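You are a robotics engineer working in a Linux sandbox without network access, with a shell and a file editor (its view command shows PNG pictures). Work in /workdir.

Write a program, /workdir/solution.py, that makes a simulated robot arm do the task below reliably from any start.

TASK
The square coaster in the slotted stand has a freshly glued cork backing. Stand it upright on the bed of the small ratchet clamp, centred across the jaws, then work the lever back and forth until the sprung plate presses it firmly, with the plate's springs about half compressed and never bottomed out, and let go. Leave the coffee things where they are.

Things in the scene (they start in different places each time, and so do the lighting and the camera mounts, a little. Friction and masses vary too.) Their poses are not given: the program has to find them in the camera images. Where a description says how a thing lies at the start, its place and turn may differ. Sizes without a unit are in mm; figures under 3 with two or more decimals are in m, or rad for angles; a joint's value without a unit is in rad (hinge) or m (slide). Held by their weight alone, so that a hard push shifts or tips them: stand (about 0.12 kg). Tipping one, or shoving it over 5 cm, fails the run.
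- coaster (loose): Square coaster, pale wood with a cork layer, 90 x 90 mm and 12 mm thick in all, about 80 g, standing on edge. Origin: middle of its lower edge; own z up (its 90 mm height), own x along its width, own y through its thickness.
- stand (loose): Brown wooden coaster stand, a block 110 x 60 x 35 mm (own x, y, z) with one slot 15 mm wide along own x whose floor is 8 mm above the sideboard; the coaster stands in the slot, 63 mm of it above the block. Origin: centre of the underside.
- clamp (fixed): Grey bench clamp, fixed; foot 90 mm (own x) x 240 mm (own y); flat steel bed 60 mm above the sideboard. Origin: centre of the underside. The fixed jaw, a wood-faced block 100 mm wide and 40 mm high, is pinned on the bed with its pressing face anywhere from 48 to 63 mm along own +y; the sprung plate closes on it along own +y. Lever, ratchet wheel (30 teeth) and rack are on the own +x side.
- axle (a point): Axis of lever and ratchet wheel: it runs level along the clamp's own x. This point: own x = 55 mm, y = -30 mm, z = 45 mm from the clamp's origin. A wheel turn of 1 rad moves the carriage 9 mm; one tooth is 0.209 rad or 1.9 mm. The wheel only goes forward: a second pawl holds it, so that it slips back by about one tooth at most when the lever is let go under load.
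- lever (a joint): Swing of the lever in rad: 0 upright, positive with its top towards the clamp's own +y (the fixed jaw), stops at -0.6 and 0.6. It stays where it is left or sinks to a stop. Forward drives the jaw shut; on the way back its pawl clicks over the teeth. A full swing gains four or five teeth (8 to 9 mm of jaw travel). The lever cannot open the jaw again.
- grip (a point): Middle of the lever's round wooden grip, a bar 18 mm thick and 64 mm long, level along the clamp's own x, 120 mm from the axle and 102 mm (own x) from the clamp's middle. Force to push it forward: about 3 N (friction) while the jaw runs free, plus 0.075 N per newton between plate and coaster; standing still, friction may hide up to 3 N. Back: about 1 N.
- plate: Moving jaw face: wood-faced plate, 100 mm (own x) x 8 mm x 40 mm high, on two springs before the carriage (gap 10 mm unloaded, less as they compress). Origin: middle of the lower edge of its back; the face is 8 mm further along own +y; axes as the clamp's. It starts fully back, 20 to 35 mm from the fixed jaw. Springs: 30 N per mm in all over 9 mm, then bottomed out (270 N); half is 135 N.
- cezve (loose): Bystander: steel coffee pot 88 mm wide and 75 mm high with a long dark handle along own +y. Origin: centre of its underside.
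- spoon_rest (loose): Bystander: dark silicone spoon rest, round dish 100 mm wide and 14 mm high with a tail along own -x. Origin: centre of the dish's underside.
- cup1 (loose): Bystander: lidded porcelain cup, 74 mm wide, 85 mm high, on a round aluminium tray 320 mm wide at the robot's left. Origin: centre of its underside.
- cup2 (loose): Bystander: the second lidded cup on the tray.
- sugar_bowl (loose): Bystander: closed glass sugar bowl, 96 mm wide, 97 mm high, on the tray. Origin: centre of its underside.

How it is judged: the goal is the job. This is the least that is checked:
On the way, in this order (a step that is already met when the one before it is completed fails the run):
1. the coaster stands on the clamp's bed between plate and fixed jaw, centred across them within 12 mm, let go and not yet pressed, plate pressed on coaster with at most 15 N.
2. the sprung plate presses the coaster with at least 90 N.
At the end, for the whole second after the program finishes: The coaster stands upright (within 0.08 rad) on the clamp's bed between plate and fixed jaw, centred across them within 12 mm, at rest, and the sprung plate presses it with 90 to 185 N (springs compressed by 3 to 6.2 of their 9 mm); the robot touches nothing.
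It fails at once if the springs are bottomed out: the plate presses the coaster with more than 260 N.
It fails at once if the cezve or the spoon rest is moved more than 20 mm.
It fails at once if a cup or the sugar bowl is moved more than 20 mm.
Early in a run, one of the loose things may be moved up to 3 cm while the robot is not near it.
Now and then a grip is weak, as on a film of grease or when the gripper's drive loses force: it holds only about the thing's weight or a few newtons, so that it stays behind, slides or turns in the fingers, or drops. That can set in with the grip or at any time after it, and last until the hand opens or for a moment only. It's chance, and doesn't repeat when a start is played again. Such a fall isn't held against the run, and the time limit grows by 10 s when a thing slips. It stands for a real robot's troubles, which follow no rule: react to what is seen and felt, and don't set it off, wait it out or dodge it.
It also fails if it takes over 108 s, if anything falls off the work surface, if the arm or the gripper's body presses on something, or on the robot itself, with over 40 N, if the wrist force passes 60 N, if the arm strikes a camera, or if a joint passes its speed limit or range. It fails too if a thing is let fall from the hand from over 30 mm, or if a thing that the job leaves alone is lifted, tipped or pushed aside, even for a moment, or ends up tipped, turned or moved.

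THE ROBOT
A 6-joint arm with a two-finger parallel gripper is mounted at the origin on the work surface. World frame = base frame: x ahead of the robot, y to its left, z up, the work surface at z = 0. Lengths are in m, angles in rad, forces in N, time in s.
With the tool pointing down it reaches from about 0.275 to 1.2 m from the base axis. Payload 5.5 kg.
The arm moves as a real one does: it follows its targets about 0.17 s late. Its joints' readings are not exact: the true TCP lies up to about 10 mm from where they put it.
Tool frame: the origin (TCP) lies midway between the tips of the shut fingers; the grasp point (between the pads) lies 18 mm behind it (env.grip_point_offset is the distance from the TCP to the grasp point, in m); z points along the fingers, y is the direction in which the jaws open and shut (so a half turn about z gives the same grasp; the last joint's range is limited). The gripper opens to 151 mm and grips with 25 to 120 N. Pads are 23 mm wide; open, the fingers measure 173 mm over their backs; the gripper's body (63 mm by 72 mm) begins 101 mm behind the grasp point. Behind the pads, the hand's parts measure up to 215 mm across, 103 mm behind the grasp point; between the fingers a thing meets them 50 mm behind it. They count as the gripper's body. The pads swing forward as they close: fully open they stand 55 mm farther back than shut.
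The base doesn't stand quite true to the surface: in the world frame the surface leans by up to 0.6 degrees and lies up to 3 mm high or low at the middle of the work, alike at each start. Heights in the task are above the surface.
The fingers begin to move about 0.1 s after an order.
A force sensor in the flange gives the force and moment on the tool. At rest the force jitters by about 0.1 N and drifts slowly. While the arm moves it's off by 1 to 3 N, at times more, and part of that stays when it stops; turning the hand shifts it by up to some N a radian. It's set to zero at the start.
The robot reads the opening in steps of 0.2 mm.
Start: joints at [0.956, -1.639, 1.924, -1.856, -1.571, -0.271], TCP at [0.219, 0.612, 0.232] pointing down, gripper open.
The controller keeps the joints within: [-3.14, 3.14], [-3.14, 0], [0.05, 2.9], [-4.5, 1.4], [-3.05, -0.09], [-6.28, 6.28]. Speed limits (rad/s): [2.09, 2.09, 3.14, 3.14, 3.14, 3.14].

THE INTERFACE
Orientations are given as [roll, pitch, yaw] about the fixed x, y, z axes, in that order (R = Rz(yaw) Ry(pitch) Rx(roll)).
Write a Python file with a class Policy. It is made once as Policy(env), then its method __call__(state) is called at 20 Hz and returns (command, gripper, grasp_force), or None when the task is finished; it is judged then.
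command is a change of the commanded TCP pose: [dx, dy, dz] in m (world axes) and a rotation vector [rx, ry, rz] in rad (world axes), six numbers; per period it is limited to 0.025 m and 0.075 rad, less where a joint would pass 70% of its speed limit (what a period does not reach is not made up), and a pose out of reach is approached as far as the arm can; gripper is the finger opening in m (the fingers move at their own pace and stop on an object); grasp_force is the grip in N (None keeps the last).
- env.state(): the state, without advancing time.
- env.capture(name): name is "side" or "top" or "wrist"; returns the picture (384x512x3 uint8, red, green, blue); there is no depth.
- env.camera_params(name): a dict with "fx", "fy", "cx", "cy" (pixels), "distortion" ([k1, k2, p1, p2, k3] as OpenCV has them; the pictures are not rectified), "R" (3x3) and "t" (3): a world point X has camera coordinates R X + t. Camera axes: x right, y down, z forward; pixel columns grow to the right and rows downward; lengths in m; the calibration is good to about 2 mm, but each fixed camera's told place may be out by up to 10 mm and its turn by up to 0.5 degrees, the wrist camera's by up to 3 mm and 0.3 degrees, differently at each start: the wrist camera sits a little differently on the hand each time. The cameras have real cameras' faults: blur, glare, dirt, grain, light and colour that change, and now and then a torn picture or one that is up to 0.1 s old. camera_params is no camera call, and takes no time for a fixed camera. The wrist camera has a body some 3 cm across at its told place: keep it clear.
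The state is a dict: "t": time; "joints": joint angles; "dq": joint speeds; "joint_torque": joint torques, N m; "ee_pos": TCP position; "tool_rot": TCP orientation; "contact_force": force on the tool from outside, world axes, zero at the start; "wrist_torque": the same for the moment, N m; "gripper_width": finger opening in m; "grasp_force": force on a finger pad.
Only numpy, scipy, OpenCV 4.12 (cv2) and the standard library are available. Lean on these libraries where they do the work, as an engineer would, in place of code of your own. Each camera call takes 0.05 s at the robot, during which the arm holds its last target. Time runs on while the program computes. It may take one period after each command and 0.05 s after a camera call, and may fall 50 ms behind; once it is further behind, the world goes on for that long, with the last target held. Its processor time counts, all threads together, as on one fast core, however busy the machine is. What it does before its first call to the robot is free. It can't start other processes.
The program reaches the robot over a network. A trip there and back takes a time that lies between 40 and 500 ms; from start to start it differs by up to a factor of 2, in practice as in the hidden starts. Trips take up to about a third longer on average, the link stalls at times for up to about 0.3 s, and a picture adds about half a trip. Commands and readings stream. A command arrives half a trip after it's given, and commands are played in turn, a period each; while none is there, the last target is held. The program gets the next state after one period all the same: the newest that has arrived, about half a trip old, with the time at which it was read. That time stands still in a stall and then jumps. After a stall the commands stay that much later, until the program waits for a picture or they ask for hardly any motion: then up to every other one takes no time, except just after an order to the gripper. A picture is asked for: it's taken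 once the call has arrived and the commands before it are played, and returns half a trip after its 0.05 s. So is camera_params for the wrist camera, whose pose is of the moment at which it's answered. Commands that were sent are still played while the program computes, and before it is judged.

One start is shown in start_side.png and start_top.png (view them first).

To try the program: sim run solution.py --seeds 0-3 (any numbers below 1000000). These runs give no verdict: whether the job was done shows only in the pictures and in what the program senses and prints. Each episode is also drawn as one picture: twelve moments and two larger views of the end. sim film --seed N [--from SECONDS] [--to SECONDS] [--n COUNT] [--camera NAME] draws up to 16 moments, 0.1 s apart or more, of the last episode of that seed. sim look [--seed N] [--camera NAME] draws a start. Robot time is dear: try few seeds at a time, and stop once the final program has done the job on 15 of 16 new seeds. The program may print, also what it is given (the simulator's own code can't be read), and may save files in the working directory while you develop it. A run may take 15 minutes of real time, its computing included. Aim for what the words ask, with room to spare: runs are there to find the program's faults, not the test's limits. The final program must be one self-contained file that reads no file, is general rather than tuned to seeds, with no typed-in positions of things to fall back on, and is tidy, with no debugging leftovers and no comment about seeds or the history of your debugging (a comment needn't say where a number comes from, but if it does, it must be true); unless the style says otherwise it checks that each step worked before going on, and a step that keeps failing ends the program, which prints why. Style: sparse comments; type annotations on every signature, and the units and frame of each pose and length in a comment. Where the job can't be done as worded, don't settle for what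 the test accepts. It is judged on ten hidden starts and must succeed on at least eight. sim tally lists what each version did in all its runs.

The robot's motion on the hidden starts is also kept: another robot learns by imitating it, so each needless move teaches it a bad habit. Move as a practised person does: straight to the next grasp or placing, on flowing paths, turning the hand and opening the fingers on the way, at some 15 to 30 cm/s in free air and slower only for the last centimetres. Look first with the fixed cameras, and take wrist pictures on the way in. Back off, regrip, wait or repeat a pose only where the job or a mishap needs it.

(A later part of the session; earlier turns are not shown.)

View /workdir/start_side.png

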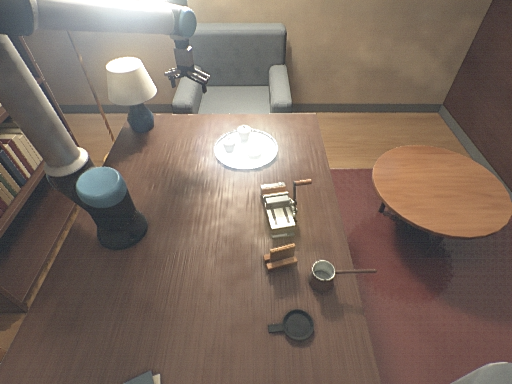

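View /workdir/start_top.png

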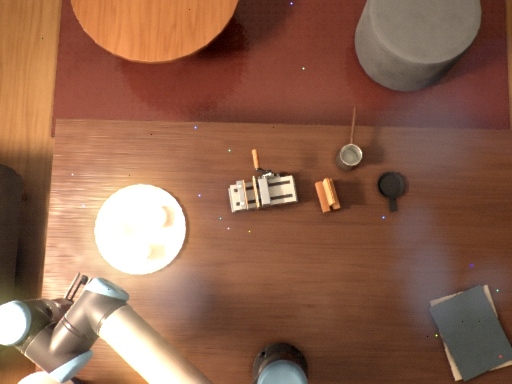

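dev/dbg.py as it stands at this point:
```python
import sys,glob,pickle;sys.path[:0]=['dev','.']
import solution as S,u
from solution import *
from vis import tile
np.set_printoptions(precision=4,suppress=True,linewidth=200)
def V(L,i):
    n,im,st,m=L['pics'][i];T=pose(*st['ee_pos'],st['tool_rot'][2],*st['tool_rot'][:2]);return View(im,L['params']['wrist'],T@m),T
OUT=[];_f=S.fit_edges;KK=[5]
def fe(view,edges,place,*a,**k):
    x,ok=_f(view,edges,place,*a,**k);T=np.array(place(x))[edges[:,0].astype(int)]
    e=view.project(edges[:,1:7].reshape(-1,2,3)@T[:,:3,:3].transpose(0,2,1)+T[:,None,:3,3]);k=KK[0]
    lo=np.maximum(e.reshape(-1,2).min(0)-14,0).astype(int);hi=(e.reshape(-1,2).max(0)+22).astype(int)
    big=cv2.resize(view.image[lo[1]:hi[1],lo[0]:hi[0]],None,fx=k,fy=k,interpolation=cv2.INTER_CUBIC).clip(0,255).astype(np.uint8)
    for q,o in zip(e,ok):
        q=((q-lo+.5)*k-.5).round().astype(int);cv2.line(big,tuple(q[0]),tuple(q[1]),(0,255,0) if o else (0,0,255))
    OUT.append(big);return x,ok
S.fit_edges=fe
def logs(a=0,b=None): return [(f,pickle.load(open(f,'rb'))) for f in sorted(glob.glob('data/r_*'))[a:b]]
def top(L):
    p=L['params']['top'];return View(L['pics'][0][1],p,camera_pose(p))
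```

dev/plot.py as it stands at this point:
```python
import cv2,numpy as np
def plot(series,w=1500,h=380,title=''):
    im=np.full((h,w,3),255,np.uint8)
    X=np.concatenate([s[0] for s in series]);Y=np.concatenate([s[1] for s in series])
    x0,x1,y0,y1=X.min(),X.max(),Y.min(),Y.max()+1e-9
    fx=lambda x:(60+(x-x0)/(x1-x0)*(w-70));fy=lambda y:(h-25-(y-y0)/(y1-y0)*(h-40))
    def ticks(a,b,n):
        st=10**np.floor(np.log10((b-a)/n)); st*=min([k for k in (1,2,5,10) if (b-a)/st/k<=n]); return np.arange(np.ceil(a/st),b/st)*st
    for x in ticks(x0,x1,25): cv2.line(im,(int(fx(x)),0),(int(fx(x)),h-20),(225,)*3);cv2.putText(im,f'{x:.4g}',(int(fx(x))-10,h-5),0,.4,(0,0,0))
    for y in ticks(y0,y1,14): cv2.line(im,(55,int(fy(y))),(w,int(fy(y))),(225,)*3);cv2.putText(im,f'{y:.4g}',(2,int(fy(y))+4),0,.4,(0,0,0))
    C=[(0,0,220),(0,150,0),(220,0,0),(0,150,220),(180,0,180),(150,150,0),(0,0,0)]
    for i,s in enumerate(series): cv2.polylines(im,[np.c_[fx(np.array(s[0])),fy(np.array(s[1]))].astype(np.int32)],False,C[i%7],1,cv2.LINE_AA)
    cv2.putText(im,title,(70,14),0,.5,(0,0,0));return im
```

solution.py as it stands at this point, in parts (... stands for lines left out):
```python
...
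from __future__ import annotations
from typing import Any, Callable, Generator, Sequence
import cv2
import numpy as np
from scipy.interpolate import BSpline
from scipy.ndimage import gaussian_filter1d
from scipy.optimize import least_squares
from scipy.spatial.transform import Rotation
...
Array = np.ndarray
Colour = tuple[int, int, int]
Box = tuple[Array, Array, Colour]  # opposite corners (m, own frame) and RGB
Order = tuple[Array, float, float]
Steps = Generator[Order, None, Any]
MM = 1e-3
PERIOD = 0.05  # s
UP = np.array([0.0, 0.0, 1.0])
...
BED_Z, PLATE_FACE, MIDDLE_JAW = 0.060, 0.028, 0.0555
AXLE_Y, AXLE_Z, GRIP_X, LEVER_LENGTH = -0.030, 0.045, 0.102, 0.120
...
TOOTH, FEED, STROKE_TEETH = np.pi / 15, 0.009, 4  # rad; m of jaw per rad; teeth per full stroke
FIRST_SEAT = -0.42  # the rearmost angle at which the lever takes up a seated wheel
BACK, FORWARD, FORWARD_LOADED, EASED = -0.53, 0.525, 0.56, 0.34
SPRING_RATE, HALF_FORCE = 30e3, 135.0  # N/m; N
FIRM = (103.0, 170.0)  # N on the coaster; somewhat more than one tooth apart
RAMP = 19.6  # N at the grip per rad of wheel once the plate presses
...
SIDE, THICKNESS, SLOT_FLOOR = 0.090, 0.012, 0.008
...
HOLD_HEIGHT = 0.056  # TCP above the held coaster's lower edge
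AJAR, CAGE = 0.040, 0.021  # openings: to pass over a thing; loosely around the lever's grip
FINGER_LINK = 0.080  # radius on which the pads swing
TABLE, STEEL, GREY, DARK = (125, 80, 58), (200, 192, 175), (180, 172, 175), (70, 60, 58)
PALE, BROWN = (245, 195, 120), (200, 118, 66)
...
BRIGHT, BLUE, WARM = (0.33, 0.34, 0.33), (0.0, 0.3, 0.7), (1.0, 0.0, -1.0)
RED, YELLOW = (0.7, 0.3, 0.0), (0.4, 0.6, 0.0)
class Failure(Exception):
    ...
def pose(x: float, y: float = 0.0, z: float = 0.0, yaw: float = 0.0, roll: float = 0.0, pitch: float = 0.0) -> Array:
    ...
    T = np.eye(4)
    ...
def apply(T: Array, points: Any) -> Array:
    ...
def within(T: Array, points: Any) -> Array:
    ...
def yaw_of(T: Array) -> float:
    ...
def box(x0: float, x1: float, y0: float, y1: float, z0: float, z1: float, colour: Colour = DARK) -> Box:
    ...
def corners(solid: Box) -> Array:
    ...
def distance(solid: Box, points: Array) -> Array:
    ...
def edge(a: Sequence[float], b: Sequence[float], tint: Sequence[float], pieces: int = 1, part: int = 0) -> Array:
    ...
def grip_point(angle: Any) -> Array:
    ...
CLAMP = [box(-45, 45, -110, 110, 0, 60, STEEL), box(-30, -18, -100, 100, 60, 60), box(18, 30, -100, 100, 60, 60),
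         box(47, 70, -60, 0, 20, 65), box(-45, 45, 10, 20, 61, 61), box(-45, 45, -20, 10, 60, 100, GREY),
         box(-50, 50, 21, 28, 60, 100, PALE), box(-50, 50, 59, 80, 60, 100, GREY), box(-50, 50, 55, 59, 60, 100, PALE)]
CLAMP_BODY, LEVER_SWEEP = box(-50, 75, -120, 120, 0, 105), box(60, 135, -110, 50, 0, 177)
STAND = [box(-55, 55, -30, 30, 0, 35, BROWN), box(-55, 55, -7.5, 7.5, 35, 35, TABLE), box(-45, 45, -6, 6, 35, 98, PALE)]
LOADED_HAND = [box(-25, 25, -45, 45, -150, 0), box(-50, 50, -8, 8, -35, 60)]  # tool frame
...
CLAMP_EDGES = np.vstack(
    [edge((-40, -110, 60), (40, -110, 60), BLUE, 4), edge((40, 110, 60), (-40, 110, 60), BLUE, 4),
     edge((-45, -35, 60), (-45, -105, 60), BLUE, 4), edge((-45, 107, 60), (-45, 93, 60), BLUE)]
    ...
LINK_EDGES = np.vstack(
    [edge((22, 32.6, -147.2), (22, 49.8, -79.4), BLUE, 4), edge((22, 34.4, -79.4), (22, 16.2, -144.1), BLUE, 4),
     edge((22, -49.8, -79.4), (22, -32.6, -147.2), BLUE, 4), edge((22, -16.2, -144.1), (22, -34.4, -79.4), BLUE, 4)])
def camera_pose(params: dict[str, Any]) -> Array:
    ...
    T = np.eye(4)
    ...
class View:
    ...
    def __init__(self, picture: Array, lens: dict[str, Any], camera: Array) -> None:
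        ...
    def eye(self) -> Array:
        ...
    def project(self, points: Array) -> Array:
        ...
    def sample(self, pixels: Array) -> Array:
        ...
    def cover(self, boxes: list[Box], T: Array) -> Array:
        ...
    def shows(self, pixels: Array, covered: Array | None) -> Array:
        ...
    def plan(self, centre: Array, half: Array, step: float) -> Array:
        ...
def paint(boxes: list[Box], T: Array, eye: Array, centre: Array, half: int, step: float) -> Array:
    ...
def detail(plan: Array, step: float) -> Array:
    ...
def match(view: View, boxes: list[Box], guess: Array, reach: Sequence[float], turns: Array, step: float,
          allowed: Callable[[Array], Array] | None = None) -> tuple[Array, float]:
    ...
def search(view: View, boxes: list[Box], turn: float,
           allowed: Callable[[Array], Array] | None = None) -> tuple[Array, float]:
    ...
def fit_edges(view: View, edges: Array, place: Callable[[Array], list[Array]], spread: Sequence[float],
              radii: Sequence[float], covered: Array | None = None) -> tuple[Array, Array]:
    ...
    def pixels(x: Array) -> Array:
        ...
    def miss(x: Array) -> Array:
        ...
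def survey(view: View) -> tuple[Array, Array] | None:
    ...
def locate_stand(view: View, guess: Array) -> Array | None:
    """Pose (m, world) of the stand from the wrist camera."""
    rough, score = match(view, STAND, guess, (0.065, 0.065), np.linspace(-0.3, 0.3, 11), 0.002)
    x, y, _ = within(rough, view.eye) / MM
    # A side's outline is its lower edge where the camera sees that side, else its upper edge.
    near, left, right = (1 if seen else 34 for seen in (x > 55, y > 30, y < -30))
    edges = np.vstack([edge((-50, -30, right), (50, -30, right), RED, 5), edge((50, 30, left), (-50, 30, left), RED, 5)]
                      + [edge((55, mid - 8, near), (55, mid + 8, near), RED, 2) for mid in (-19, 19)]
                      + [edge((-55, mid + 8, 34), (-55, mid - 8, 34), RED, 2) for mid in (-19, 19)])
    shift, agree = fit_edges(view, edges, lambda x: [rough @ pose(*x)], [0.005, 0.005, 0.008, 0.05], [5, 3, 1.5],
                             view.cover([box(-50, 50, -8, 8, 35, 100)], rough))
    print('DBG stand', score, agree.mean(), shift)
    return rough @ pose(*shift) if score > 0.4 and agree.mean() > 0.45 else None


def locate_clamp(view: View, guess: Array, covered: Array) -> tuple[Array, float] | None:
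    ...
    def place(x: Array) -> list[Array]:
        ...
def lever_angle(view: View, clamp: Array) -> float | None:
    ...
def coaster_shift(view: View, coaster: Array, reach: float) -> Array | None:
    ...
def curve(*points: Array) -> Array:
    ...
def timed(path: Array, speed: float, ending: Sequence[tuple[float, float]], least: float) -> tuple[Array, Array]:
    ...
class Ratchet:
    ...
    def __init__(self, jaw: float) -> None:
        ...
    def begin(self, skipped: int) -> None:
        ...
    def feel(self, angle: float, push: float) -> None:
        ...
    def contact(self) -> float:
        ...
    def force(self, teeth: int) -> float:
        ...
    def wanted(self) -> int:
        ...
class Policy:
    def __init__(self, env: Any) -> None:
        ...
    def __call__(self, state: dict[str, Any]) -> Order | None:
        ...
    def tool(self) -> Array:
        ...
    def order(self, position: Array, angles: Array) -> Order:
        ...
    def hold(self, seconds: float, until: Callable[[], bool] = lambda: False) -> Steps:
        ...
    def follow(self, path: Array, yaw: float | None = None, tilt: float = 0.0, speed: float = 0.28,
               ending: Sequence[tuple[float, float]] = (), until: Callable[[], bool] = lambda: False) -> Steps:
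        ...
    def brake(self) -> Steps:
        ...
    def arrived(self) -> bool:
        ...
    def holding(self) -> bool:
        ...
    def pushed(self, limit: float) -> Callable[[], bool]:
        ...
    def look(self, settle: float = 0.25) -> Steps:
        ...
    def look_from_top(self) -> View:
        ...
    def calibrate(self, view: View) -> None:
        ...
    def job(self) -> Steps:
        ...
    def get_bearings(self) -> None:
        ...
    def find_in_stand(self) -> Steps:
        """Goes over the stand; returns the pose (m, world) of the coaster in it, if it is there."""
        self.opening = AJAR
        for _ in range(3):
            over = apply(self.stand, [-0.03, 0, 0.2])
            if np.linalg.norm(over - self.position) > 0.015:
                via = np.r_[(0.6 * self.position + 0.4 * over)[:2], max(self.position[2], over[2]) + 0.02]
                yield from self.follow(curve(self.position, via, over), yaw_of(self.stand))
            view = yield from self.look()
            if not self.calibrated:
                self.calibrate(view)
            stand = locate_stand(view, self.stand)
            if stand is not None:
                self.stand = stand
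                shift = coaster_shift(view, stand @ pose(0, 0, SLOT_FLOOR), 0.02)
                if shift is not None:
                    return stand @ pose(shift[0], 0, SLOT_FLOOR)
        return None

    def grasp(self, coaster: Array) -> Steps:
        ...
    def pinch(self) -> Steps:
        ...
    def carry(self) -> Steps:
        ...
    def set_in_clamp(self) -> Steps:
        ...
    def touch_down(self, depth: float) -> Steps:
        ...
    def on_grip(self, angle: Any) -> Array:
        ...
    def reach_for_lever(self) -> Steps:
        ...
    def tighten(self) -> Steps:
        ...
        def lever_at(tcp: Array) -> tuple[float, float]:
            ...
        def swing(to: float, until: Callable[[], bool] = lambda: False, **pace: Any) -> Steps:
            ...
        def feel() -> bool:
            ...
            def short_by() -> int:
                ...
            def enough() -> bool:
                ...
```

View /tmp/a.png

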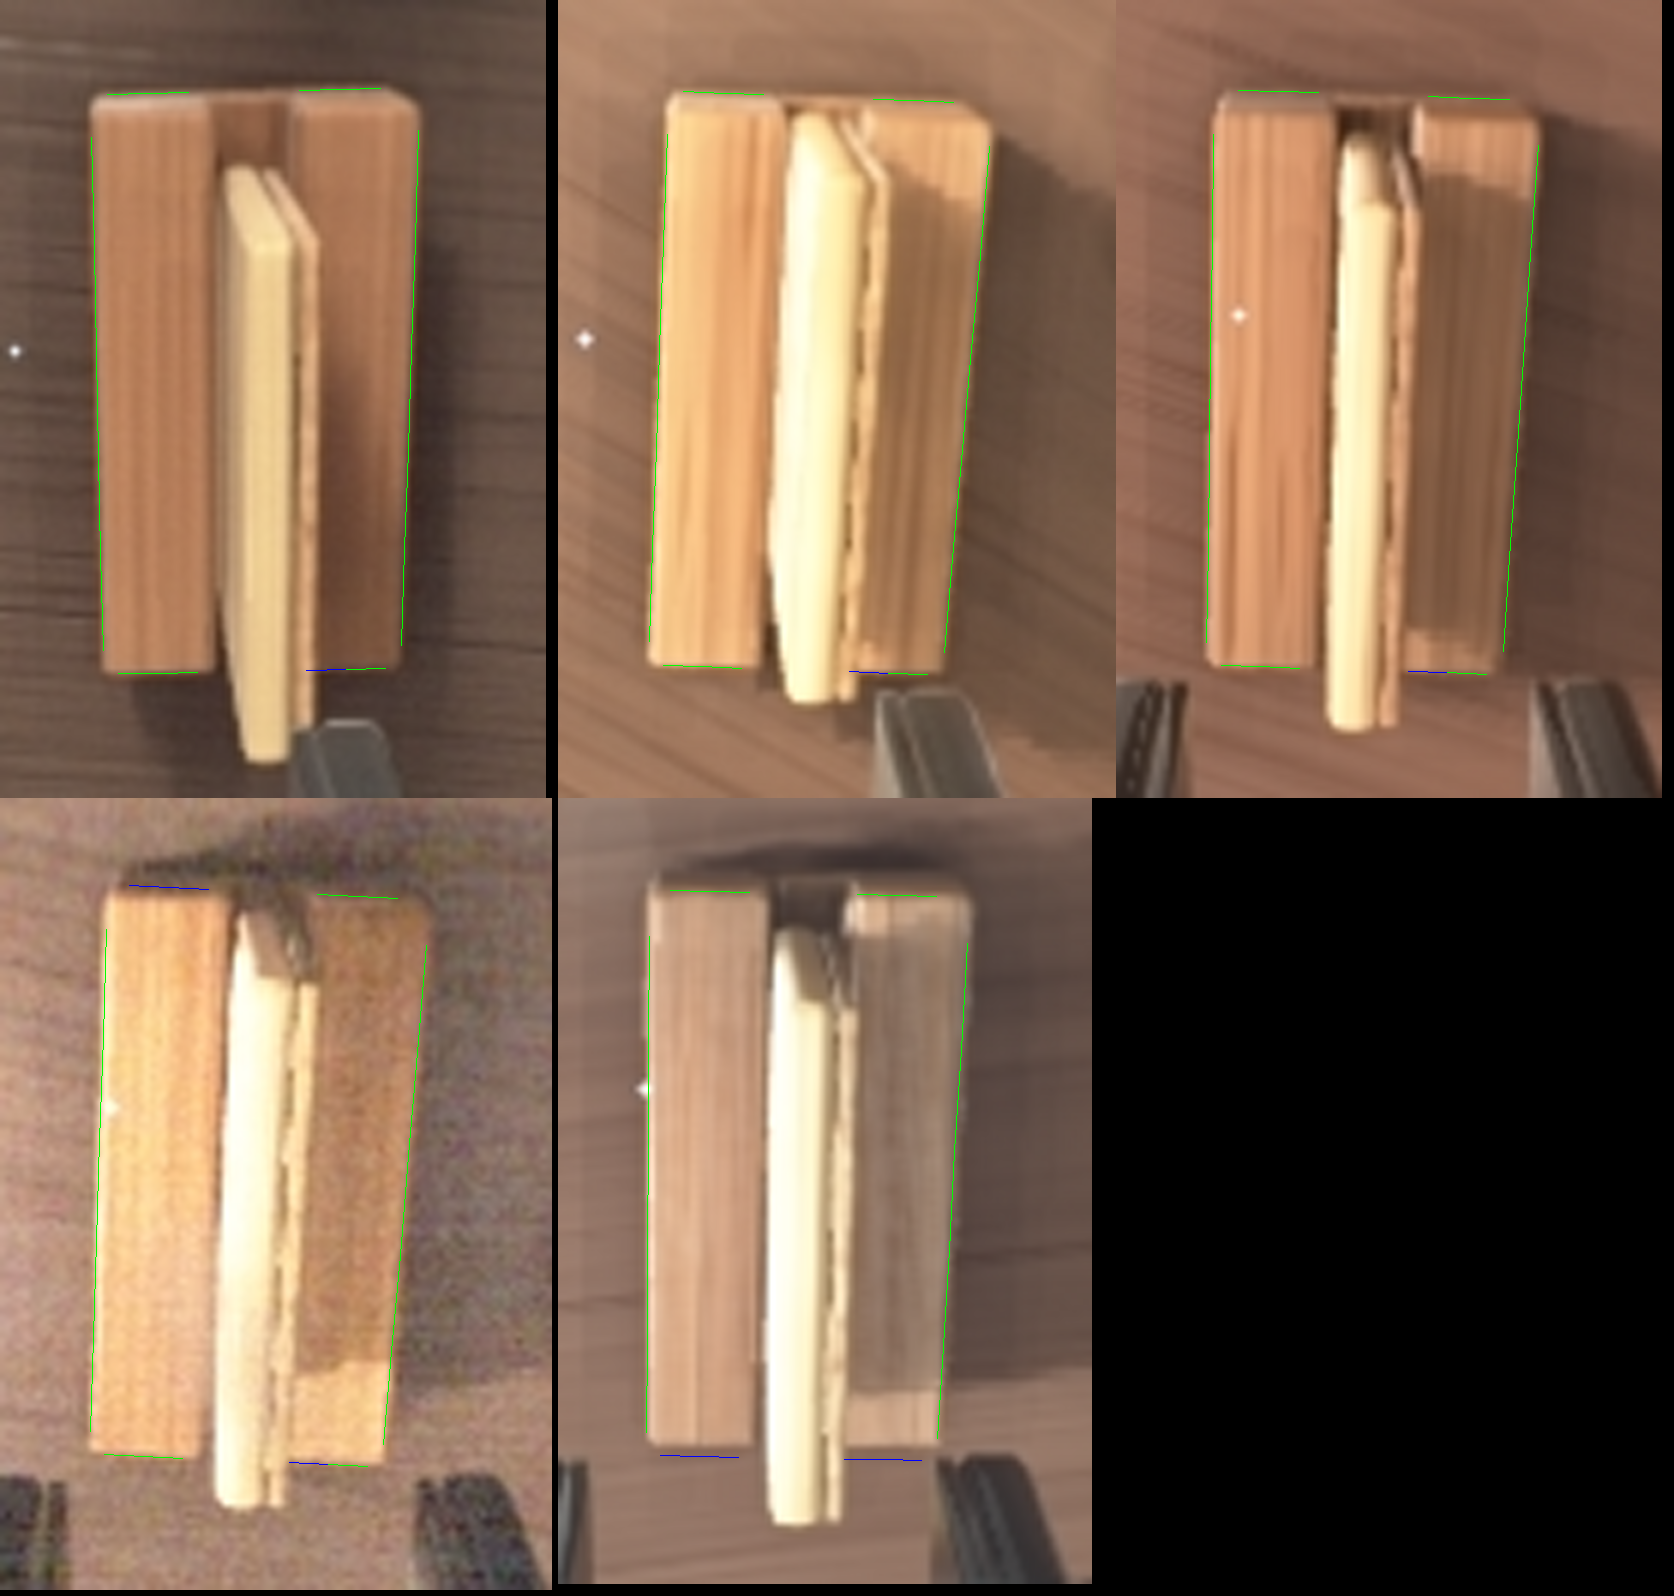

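```bash
cd /workdir; sed -i 's/over = apply(self.stand, \[-0.03, 0, 0.2\])/over = apply(self.stand, [-0.055, 0, 0.2])/; s/for seen in (x > 55, y > 30, y < -30))/for seen in (x > 58, y > 33, y < -33))/' solution.py; echo solution > dev/which; sim run dev/wrap.py --seeds 8-11
```

```text
seed 8: ran (25.73 s, 0.33 s of it while the program computed)
  peaks (forces smoothed over 0.04 s; joint_speed as a share of its limit): {'wrist_N': 36.68, 'joint_speed': 0.37}
  printed:
    DBG trip 0.0917
    DBG survey 0.6825293302536011 0.7805894017219543
    /workdir/data/r_1799220032249_5a2a.pkl
    DBG links [ 0.0141 -0.0002  0.0082] 0.4375
    DBG stand 0.666699230670929 1.0 [0.0003 0.0003 0.0053 0.0004]
    DBG corner 0.005500000000000029 -0.014999999999999989 75.56996162280693
    DBG clamp 0.5992055535316467 0.8857142857142857 [ 0.002  -0.0017  0.0089 -0.0049  0.0004 -0.0071  0.    ]
    DBG lever -0.10999999999999954 41.2366943359375
    DBG corner 0.0020000000000000295 2.42861286636753e-17 71.96071336116928
    DBG corner 0.0010000000000000286 -0.0009999999999999766 62.52243959111397
    DBG 10 11 seen 55.51894607471107 felt 54.52894607471107 2.417566627264023 [ 0.6332 -5.8432 -4.2623]
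    DBG 10 10 seen 55.51894607471107 felt 53.89894607471108 5.019620507955551 [  1.7437 -11.4949  -7.9727]
    DBG 10 10 seen 55.51894607471107 felt 53.80894607471107 4.923770874738693 [  2.2817 -10.66    -8.0232]
    Giving up: the plate presses with only about 95 N.
    job ended 24.2833
seed 9: ran (22.47 s, 0.38 s of it while the program computed)
  peaks (forces smoothed over 0.04 s; joint_speed as a share of its limit): {'wrist_N': 37.68, 'joint_speed': 0.34}
  printed:
    DBG trip 0.1083
    DBG survey 0.6642821431159973 0.6238321661949158
    /workdir/data/r_1799220032154_2b10.pkl
    DBG links [-0.0035  0.0022 -0.0012] 1.0
    DBG stand 0.7383321523666382 0.9444444444444444 [-0.0014  0.      0.006  -0.0165]
    DBG corner 0.007500000000000031 2.42861286636753e-17 100.11236164522049
    DBG clamp 0.5665634870529175 0.8571428571428571 [ 0.0028 -0.0011  0.009  -0.0098 -0.0024 -0.0067  0.0065]
    DBG lever 0.44500000000000106 45.08291015624999
    DBG corner 0.0010000000000000286 2.42861286636753e-17 50.80250979315929
    DBG corner 0.02650000000000005 0.014000000000000037 48.39013045808806
    DBG corner 0.02600000000000005 0.013500000000000036 49.57056077508078
    DBG corner 0.02600000000000005 0.013500000000000036 49.877806715928344
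    The coaster slipped from the fingers.
    DBG stand 0.2896665036678314 0.4444444444444444 [-0.0012 -0.0058 -0.0039  0.0061]
    DBG stand 0.2912598252296448 0.4444444444444444 [-0.0004 -0.0054  0.0001  0.0077]
    DBG stand 0.2916412949562073 0.3333333333333333 [-0.0003 -0.0054  0.      0.0081]
    Giving up: the coaster is not in its stand.
    job ended 18.0333
seed 10: ran (25.54 s, 0.33 s of it while the program computed)
  peaks (forces smoothed over 0.04 s; joint_speed as a share of its limit): {'wrist_N': 27.09, 'joint_speed': 0.36}
  printed:
    DBG trip 0.075
    DBG survey 0.6658151149749756 0.7735521197319031
    /workdir/data/r_1799220032152_e6e3.pkl
    DBG links [ 0.0008 -0.0013  0.0054] 0.75
    DBG stand 0.6461346745491028 0.9444444444444444 [ 0.0008  0.0006  0.0045 -0.0219]
    DBG corner 0.005000000000000029 2.42861286636753e-17 78.73596150794916
    DBG clamp 0.5511027574539185 0.9428571428571428 [ 0.002   0.0014  0.007   0.0023  0.0023 -0.0046 -0.0087]
    DBG lever 0.3600000000000009 47.491181640625015
    DBG corner 0.0010000000000000286 -0.0004999999999999762 74.160211098977
    DBG corner 0.0020000000000000295 -0.0009999999999999766 77.5204541894175
    DBG 6 6 seen 46.80974553152373 felt 50.18474553152373 0.925712026655674 [0.5708 1.8597 0.1563]
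    DBG 8 8 seen 46.80974553152373 felt 50.319745531523736 0.8191141113638878 [ 0.2738  1.2888 -0.1357]
    Done: the plate presses the coaster with about 143 N.
    job ended 22.7833
seed 11: ran (27.52 s, 0.35 s of it while the program computed)
  peaks (forces smoothed over 0.04 s; joint_speed as a share of its limit): {'wrist_N': 27.39, 'joint_speed': 0.35}
  printed:
    DBG trip 0.1
    DBG survey 0.5989044904708862 0.7280420064926147
    /workdir/data/r_1799220032353_4757.pkl
    DBG links [0.0019 0.001  0.0062] 0.5625
    DBG stand 0.626463770866394 0.9444444444444444 [ 0.0025  0.0002  0.0041 -0.0166]
    DBG corner -0.005999999999999981 0.0005000000000000247 75.52405055042212
    DBG clamp 0.45797470211982727 0.9142857142857143 [ 0.0015 -0.0005  0.0079  0.0054  0.0031 -0.0087  0.0068]
    DBG lever -0.32999999999999974 44.3801123046875
    DBG corner -0.0004999999999999727 -0.0004999999999999762 65.77634638107347
    DBG corner 2.7755575615628914e-17 2.42861286636753e-17 60.17924914639138
    DBG 14 14 seen 62.32837093993686 felt 62.32837093993687 0.8744212612509727 [-0.4703  1.2795  1.2215]
    Done: the plate presses the coaster with about 122 N.
    job ended 24.6833
seed 8 drawn, picture: /workdir/pics/film_14_8.png
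seed 9 drawn, picture: /workdir/pics/film_14_9.png
seed 10 drawn, picture: /workdir/pics/film_14_10.png
seed 11 drawn, picture: /workdir/pics/film_14_11.png
4 run
```

```bash
cd /workdir; cat > dev/an3.py <<'E'
from dbg import *
from plot import *
o=[];pics=[]
for key in sys.argv[1:]:
    f=glob.glob(f'data/r_*{key}*')[0];L=pickle.load(open(f,'rb'))
    p=[p[1] for p in L['pics'][1:]];p=p[:3]+p[-1:];pics+=p+[p[0]*0]*(4-len(p))
    I=L['info'];c=I['clamp']
    g=lambda k:np.array([s[k] for s in L['st']]);t=g('t');P=within(c,g('ee_pos')+[0,0,.018]);F=g('contact_force')@c[:3,:3]
    a=np.arctan2(P[:,1]-AXLE_Y,P[:,2]-AXLE_Z);m=(np.abs(P[:,0]-GRIP_X)<.004)&(g('gripper_width')<.03)&(t>10)
    A=plot([(t,F[:,i]) for i in range(3)]+[(t,g('gripper_width').clip(0,.04)*1e3),(t,g('grasp_force'))],w=800,h=330,title=f)
    B=A*0
    if m.any():
        F0=F[m][0];Ft=-((F-F0)[:,1]*np.cos(a)-(F-F0)[:,2]*np.sin(a));B=plot([(a[m],Ft[m])],w=800,h=330,title=f"jaw {I['jaw']*1e3:.2f}")
    o.append(np.hstack([A,B]))
cv2.imwrite('/tmp/a.png',np.vstack(o))
u.save('/tmp/b.png',tile(pics,4))
E
python3 dev/an3.py 5a2a 2b10 e6e3 4757
```

View /tmp/a.png

View /tmp/b.png

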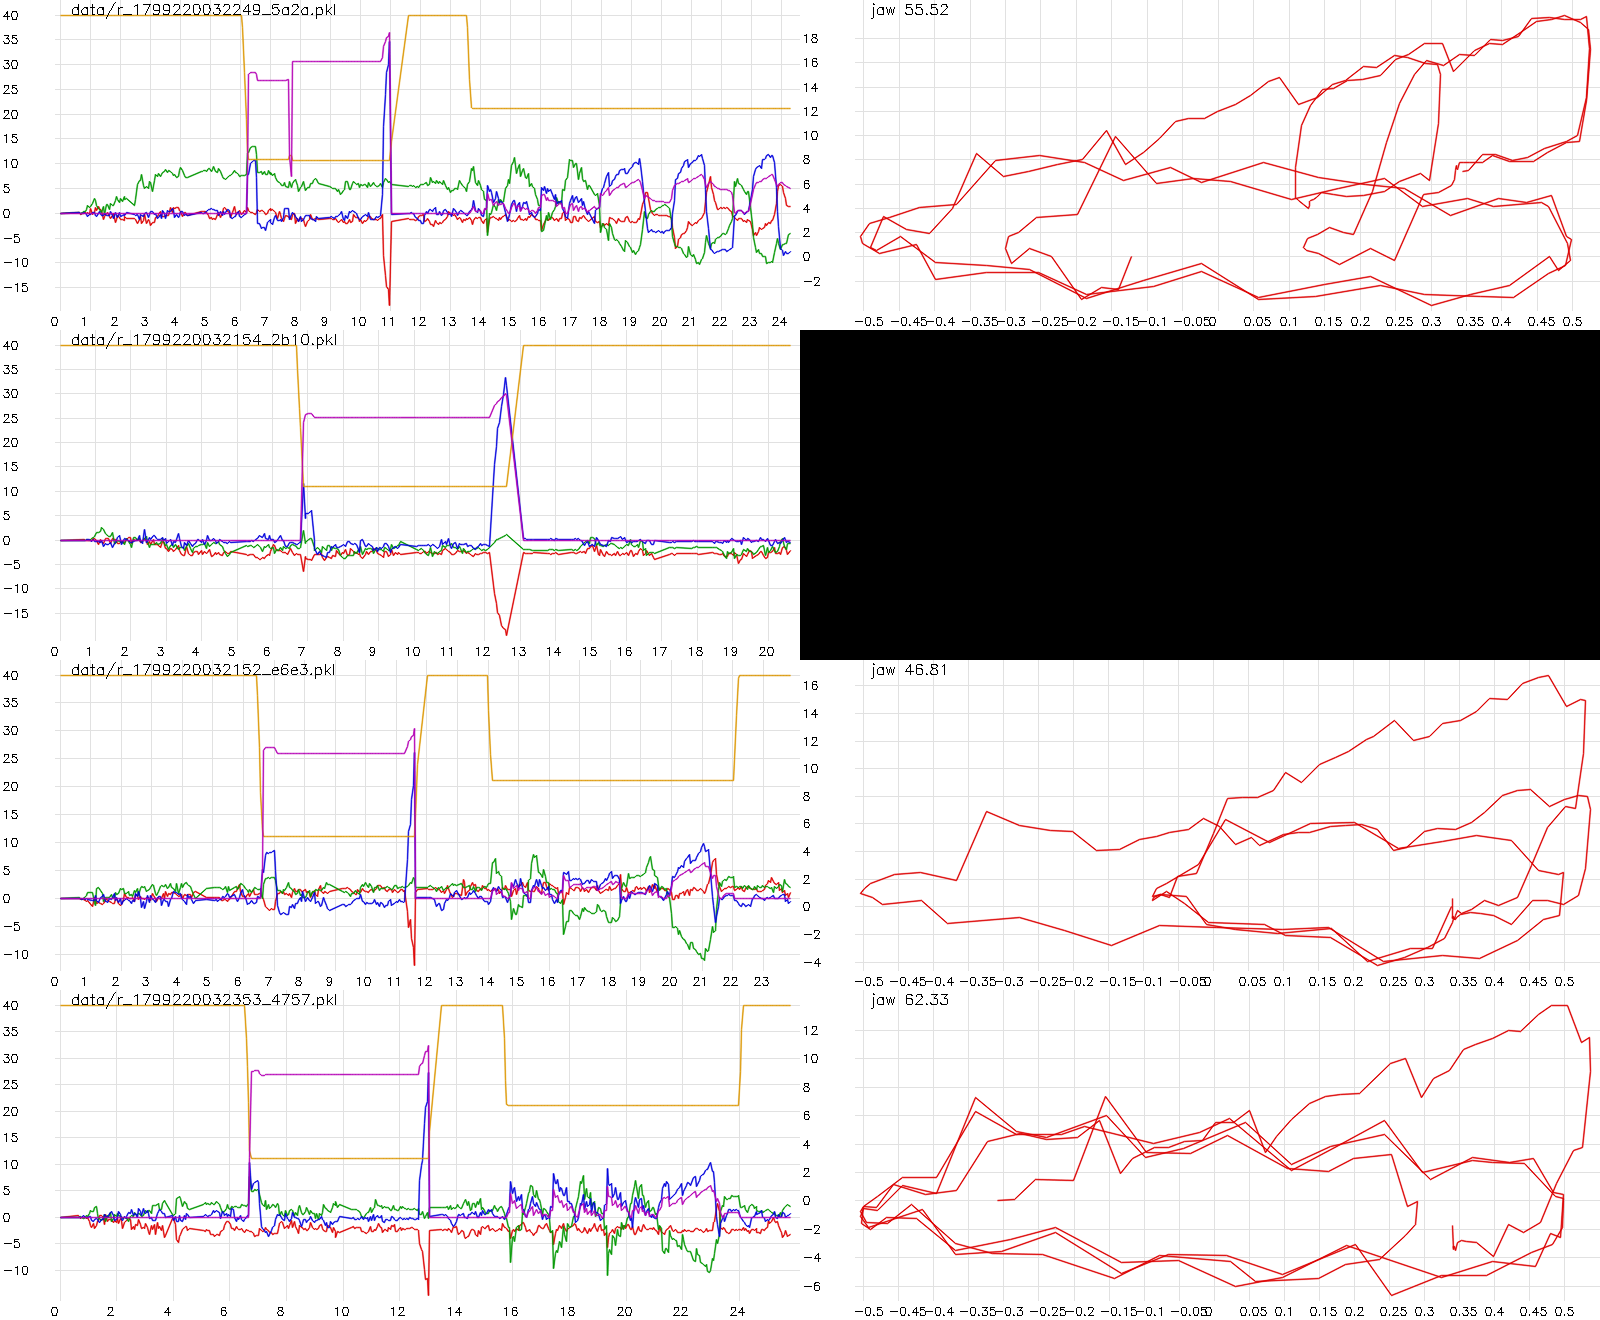

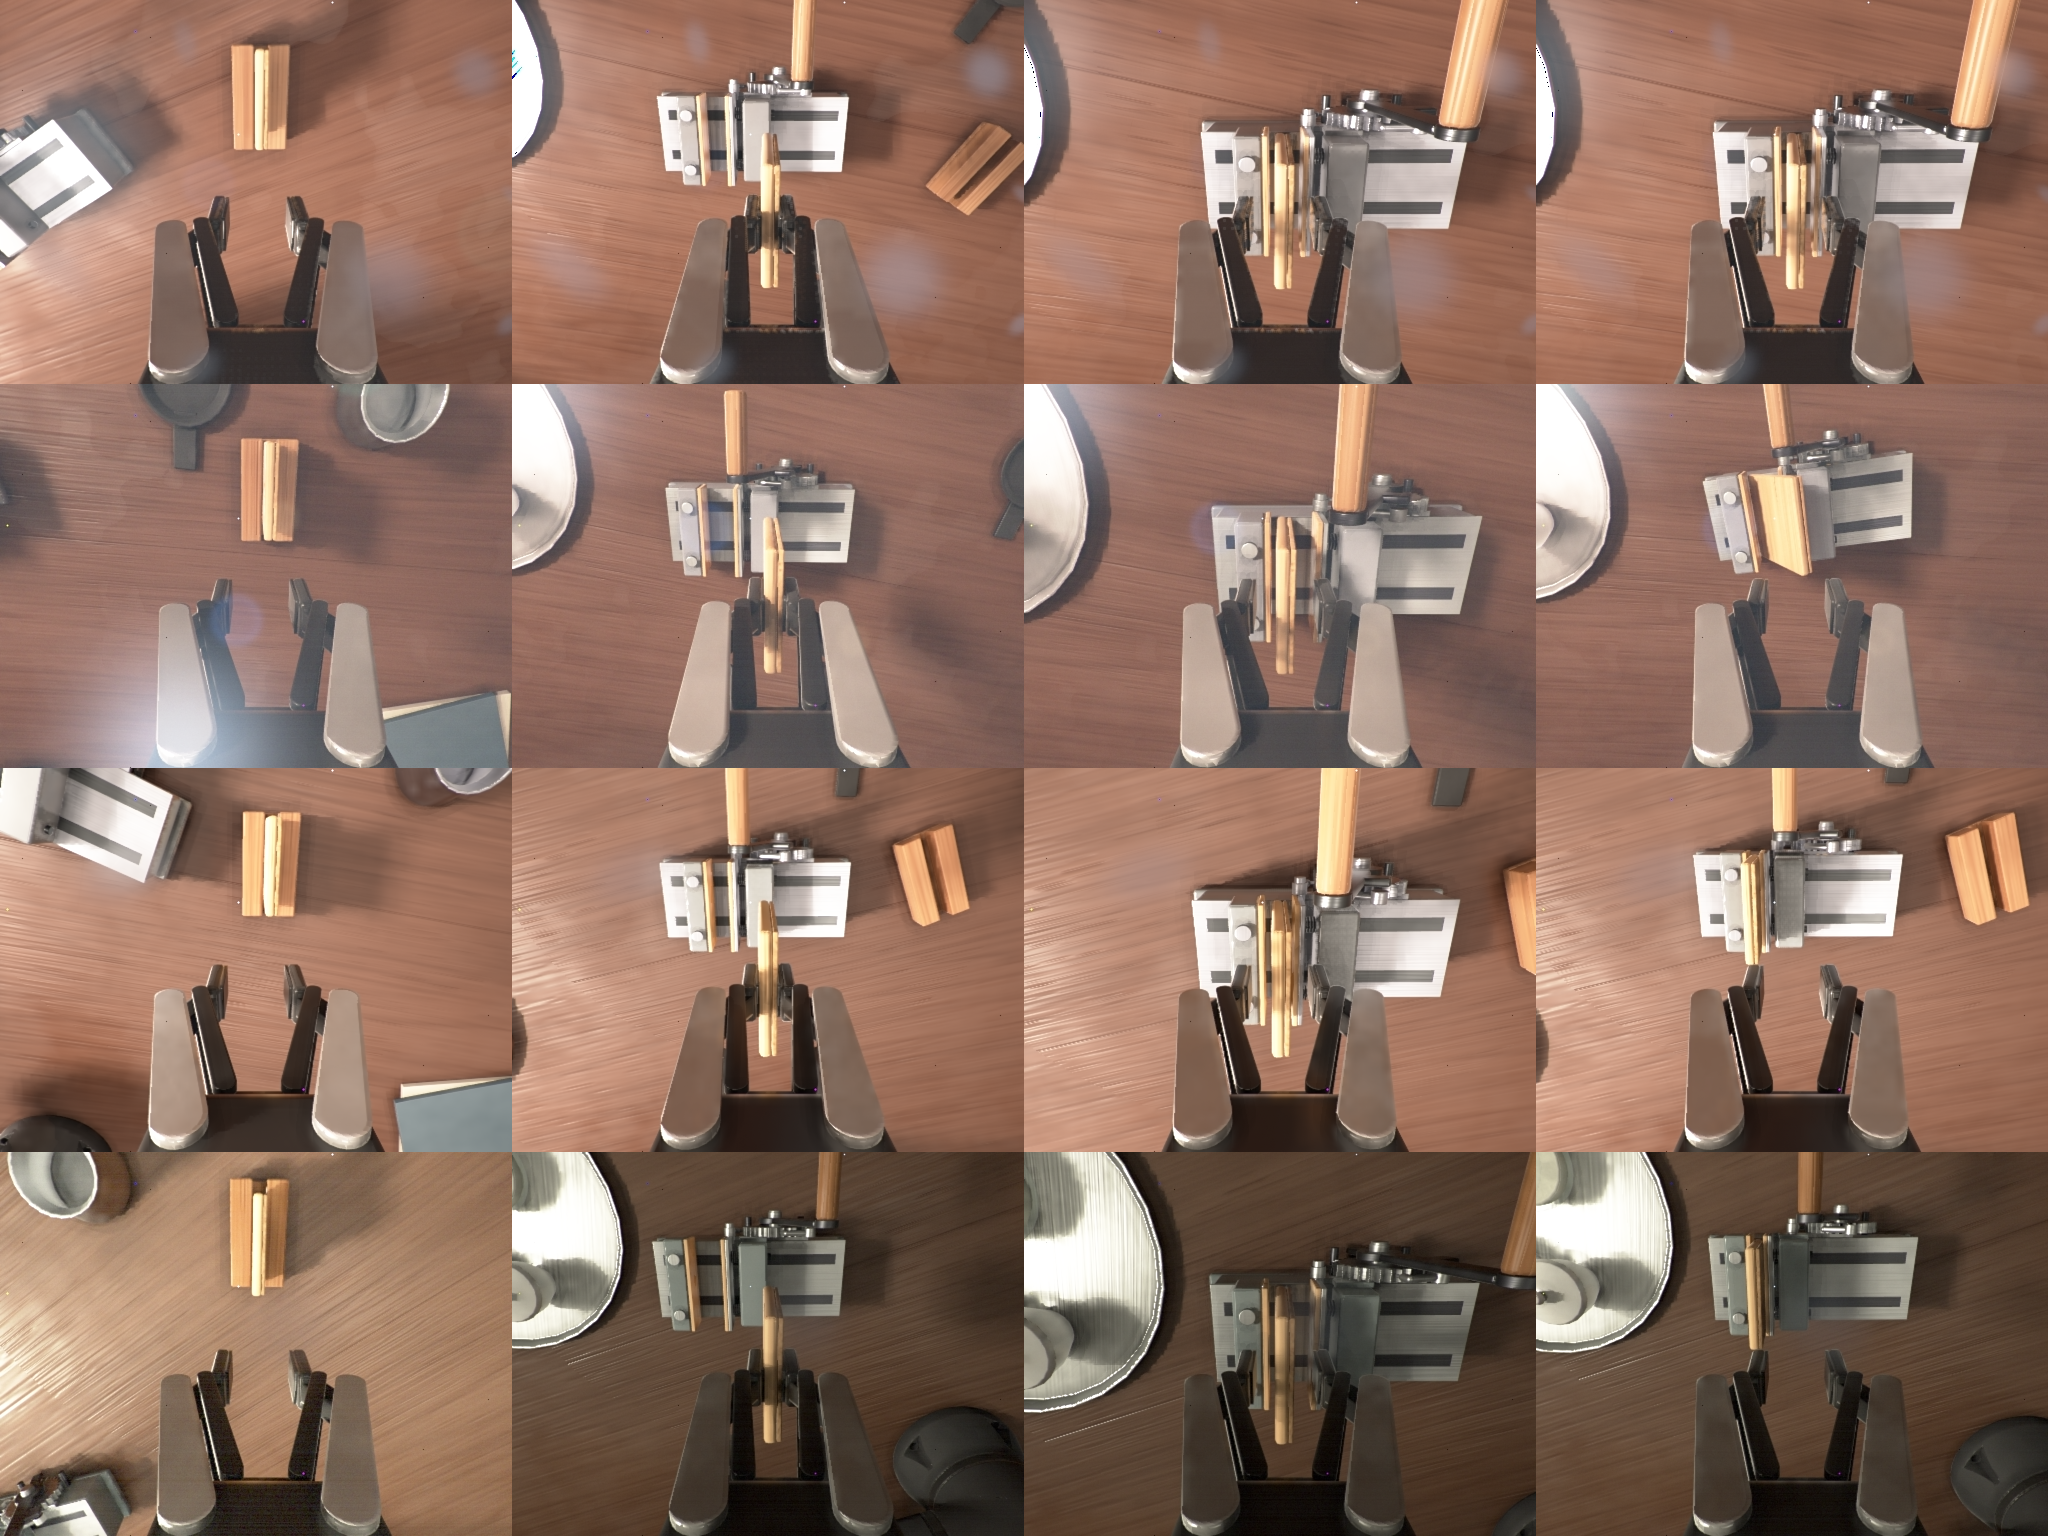

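```bash
cd /workdir; cat > dev/t8.py <<'E'
from dbg import *
from plot import plot
rows=[]
for f,L in logs():
    c,s=survey(top(L));v,T=V(L,2);c,j=locate_clamp(v,c,v.cover(LOADED_HAND,T))
    ys=np.arange(40,95,.1);Y,X=np.meshgrid(ys,np.arange(55,-55,-.6));im=v.sample(v.project(apply(c,np.stack([X,Y,Y*0+100],-1)*1e-3)))
    pr=im[60:125].mean(0);im=im.astype(np.uint8)
    for y in range(40,95): cv2.line(im,(int((y-40)/.1),0),(int((y-40)/.1),18 if y%10==0 else 10 if y%5==0 else 5),(255,0,0))
    cv2.putText(im,f'{f[-8:]} {j*1e3:.2f}',(0,170),0,.5,(0,255,0))
    rows.append(np.hstack([im,plot([(ys,pr[:,0]),(ys,pr[:,1]),(ys,pr[:,2]),(ys,pr[:,0]-pr[:,2]),(ys,200*(pr[:,0]-pr[:,2])/pr[:,0])],w=1000,h=len(im))[...,::-1]]))
u.save('/tmp/a.png',np.vstack(rows))
E
python3 dev/t8.py >/dev/null
```

View /tmp/a.png

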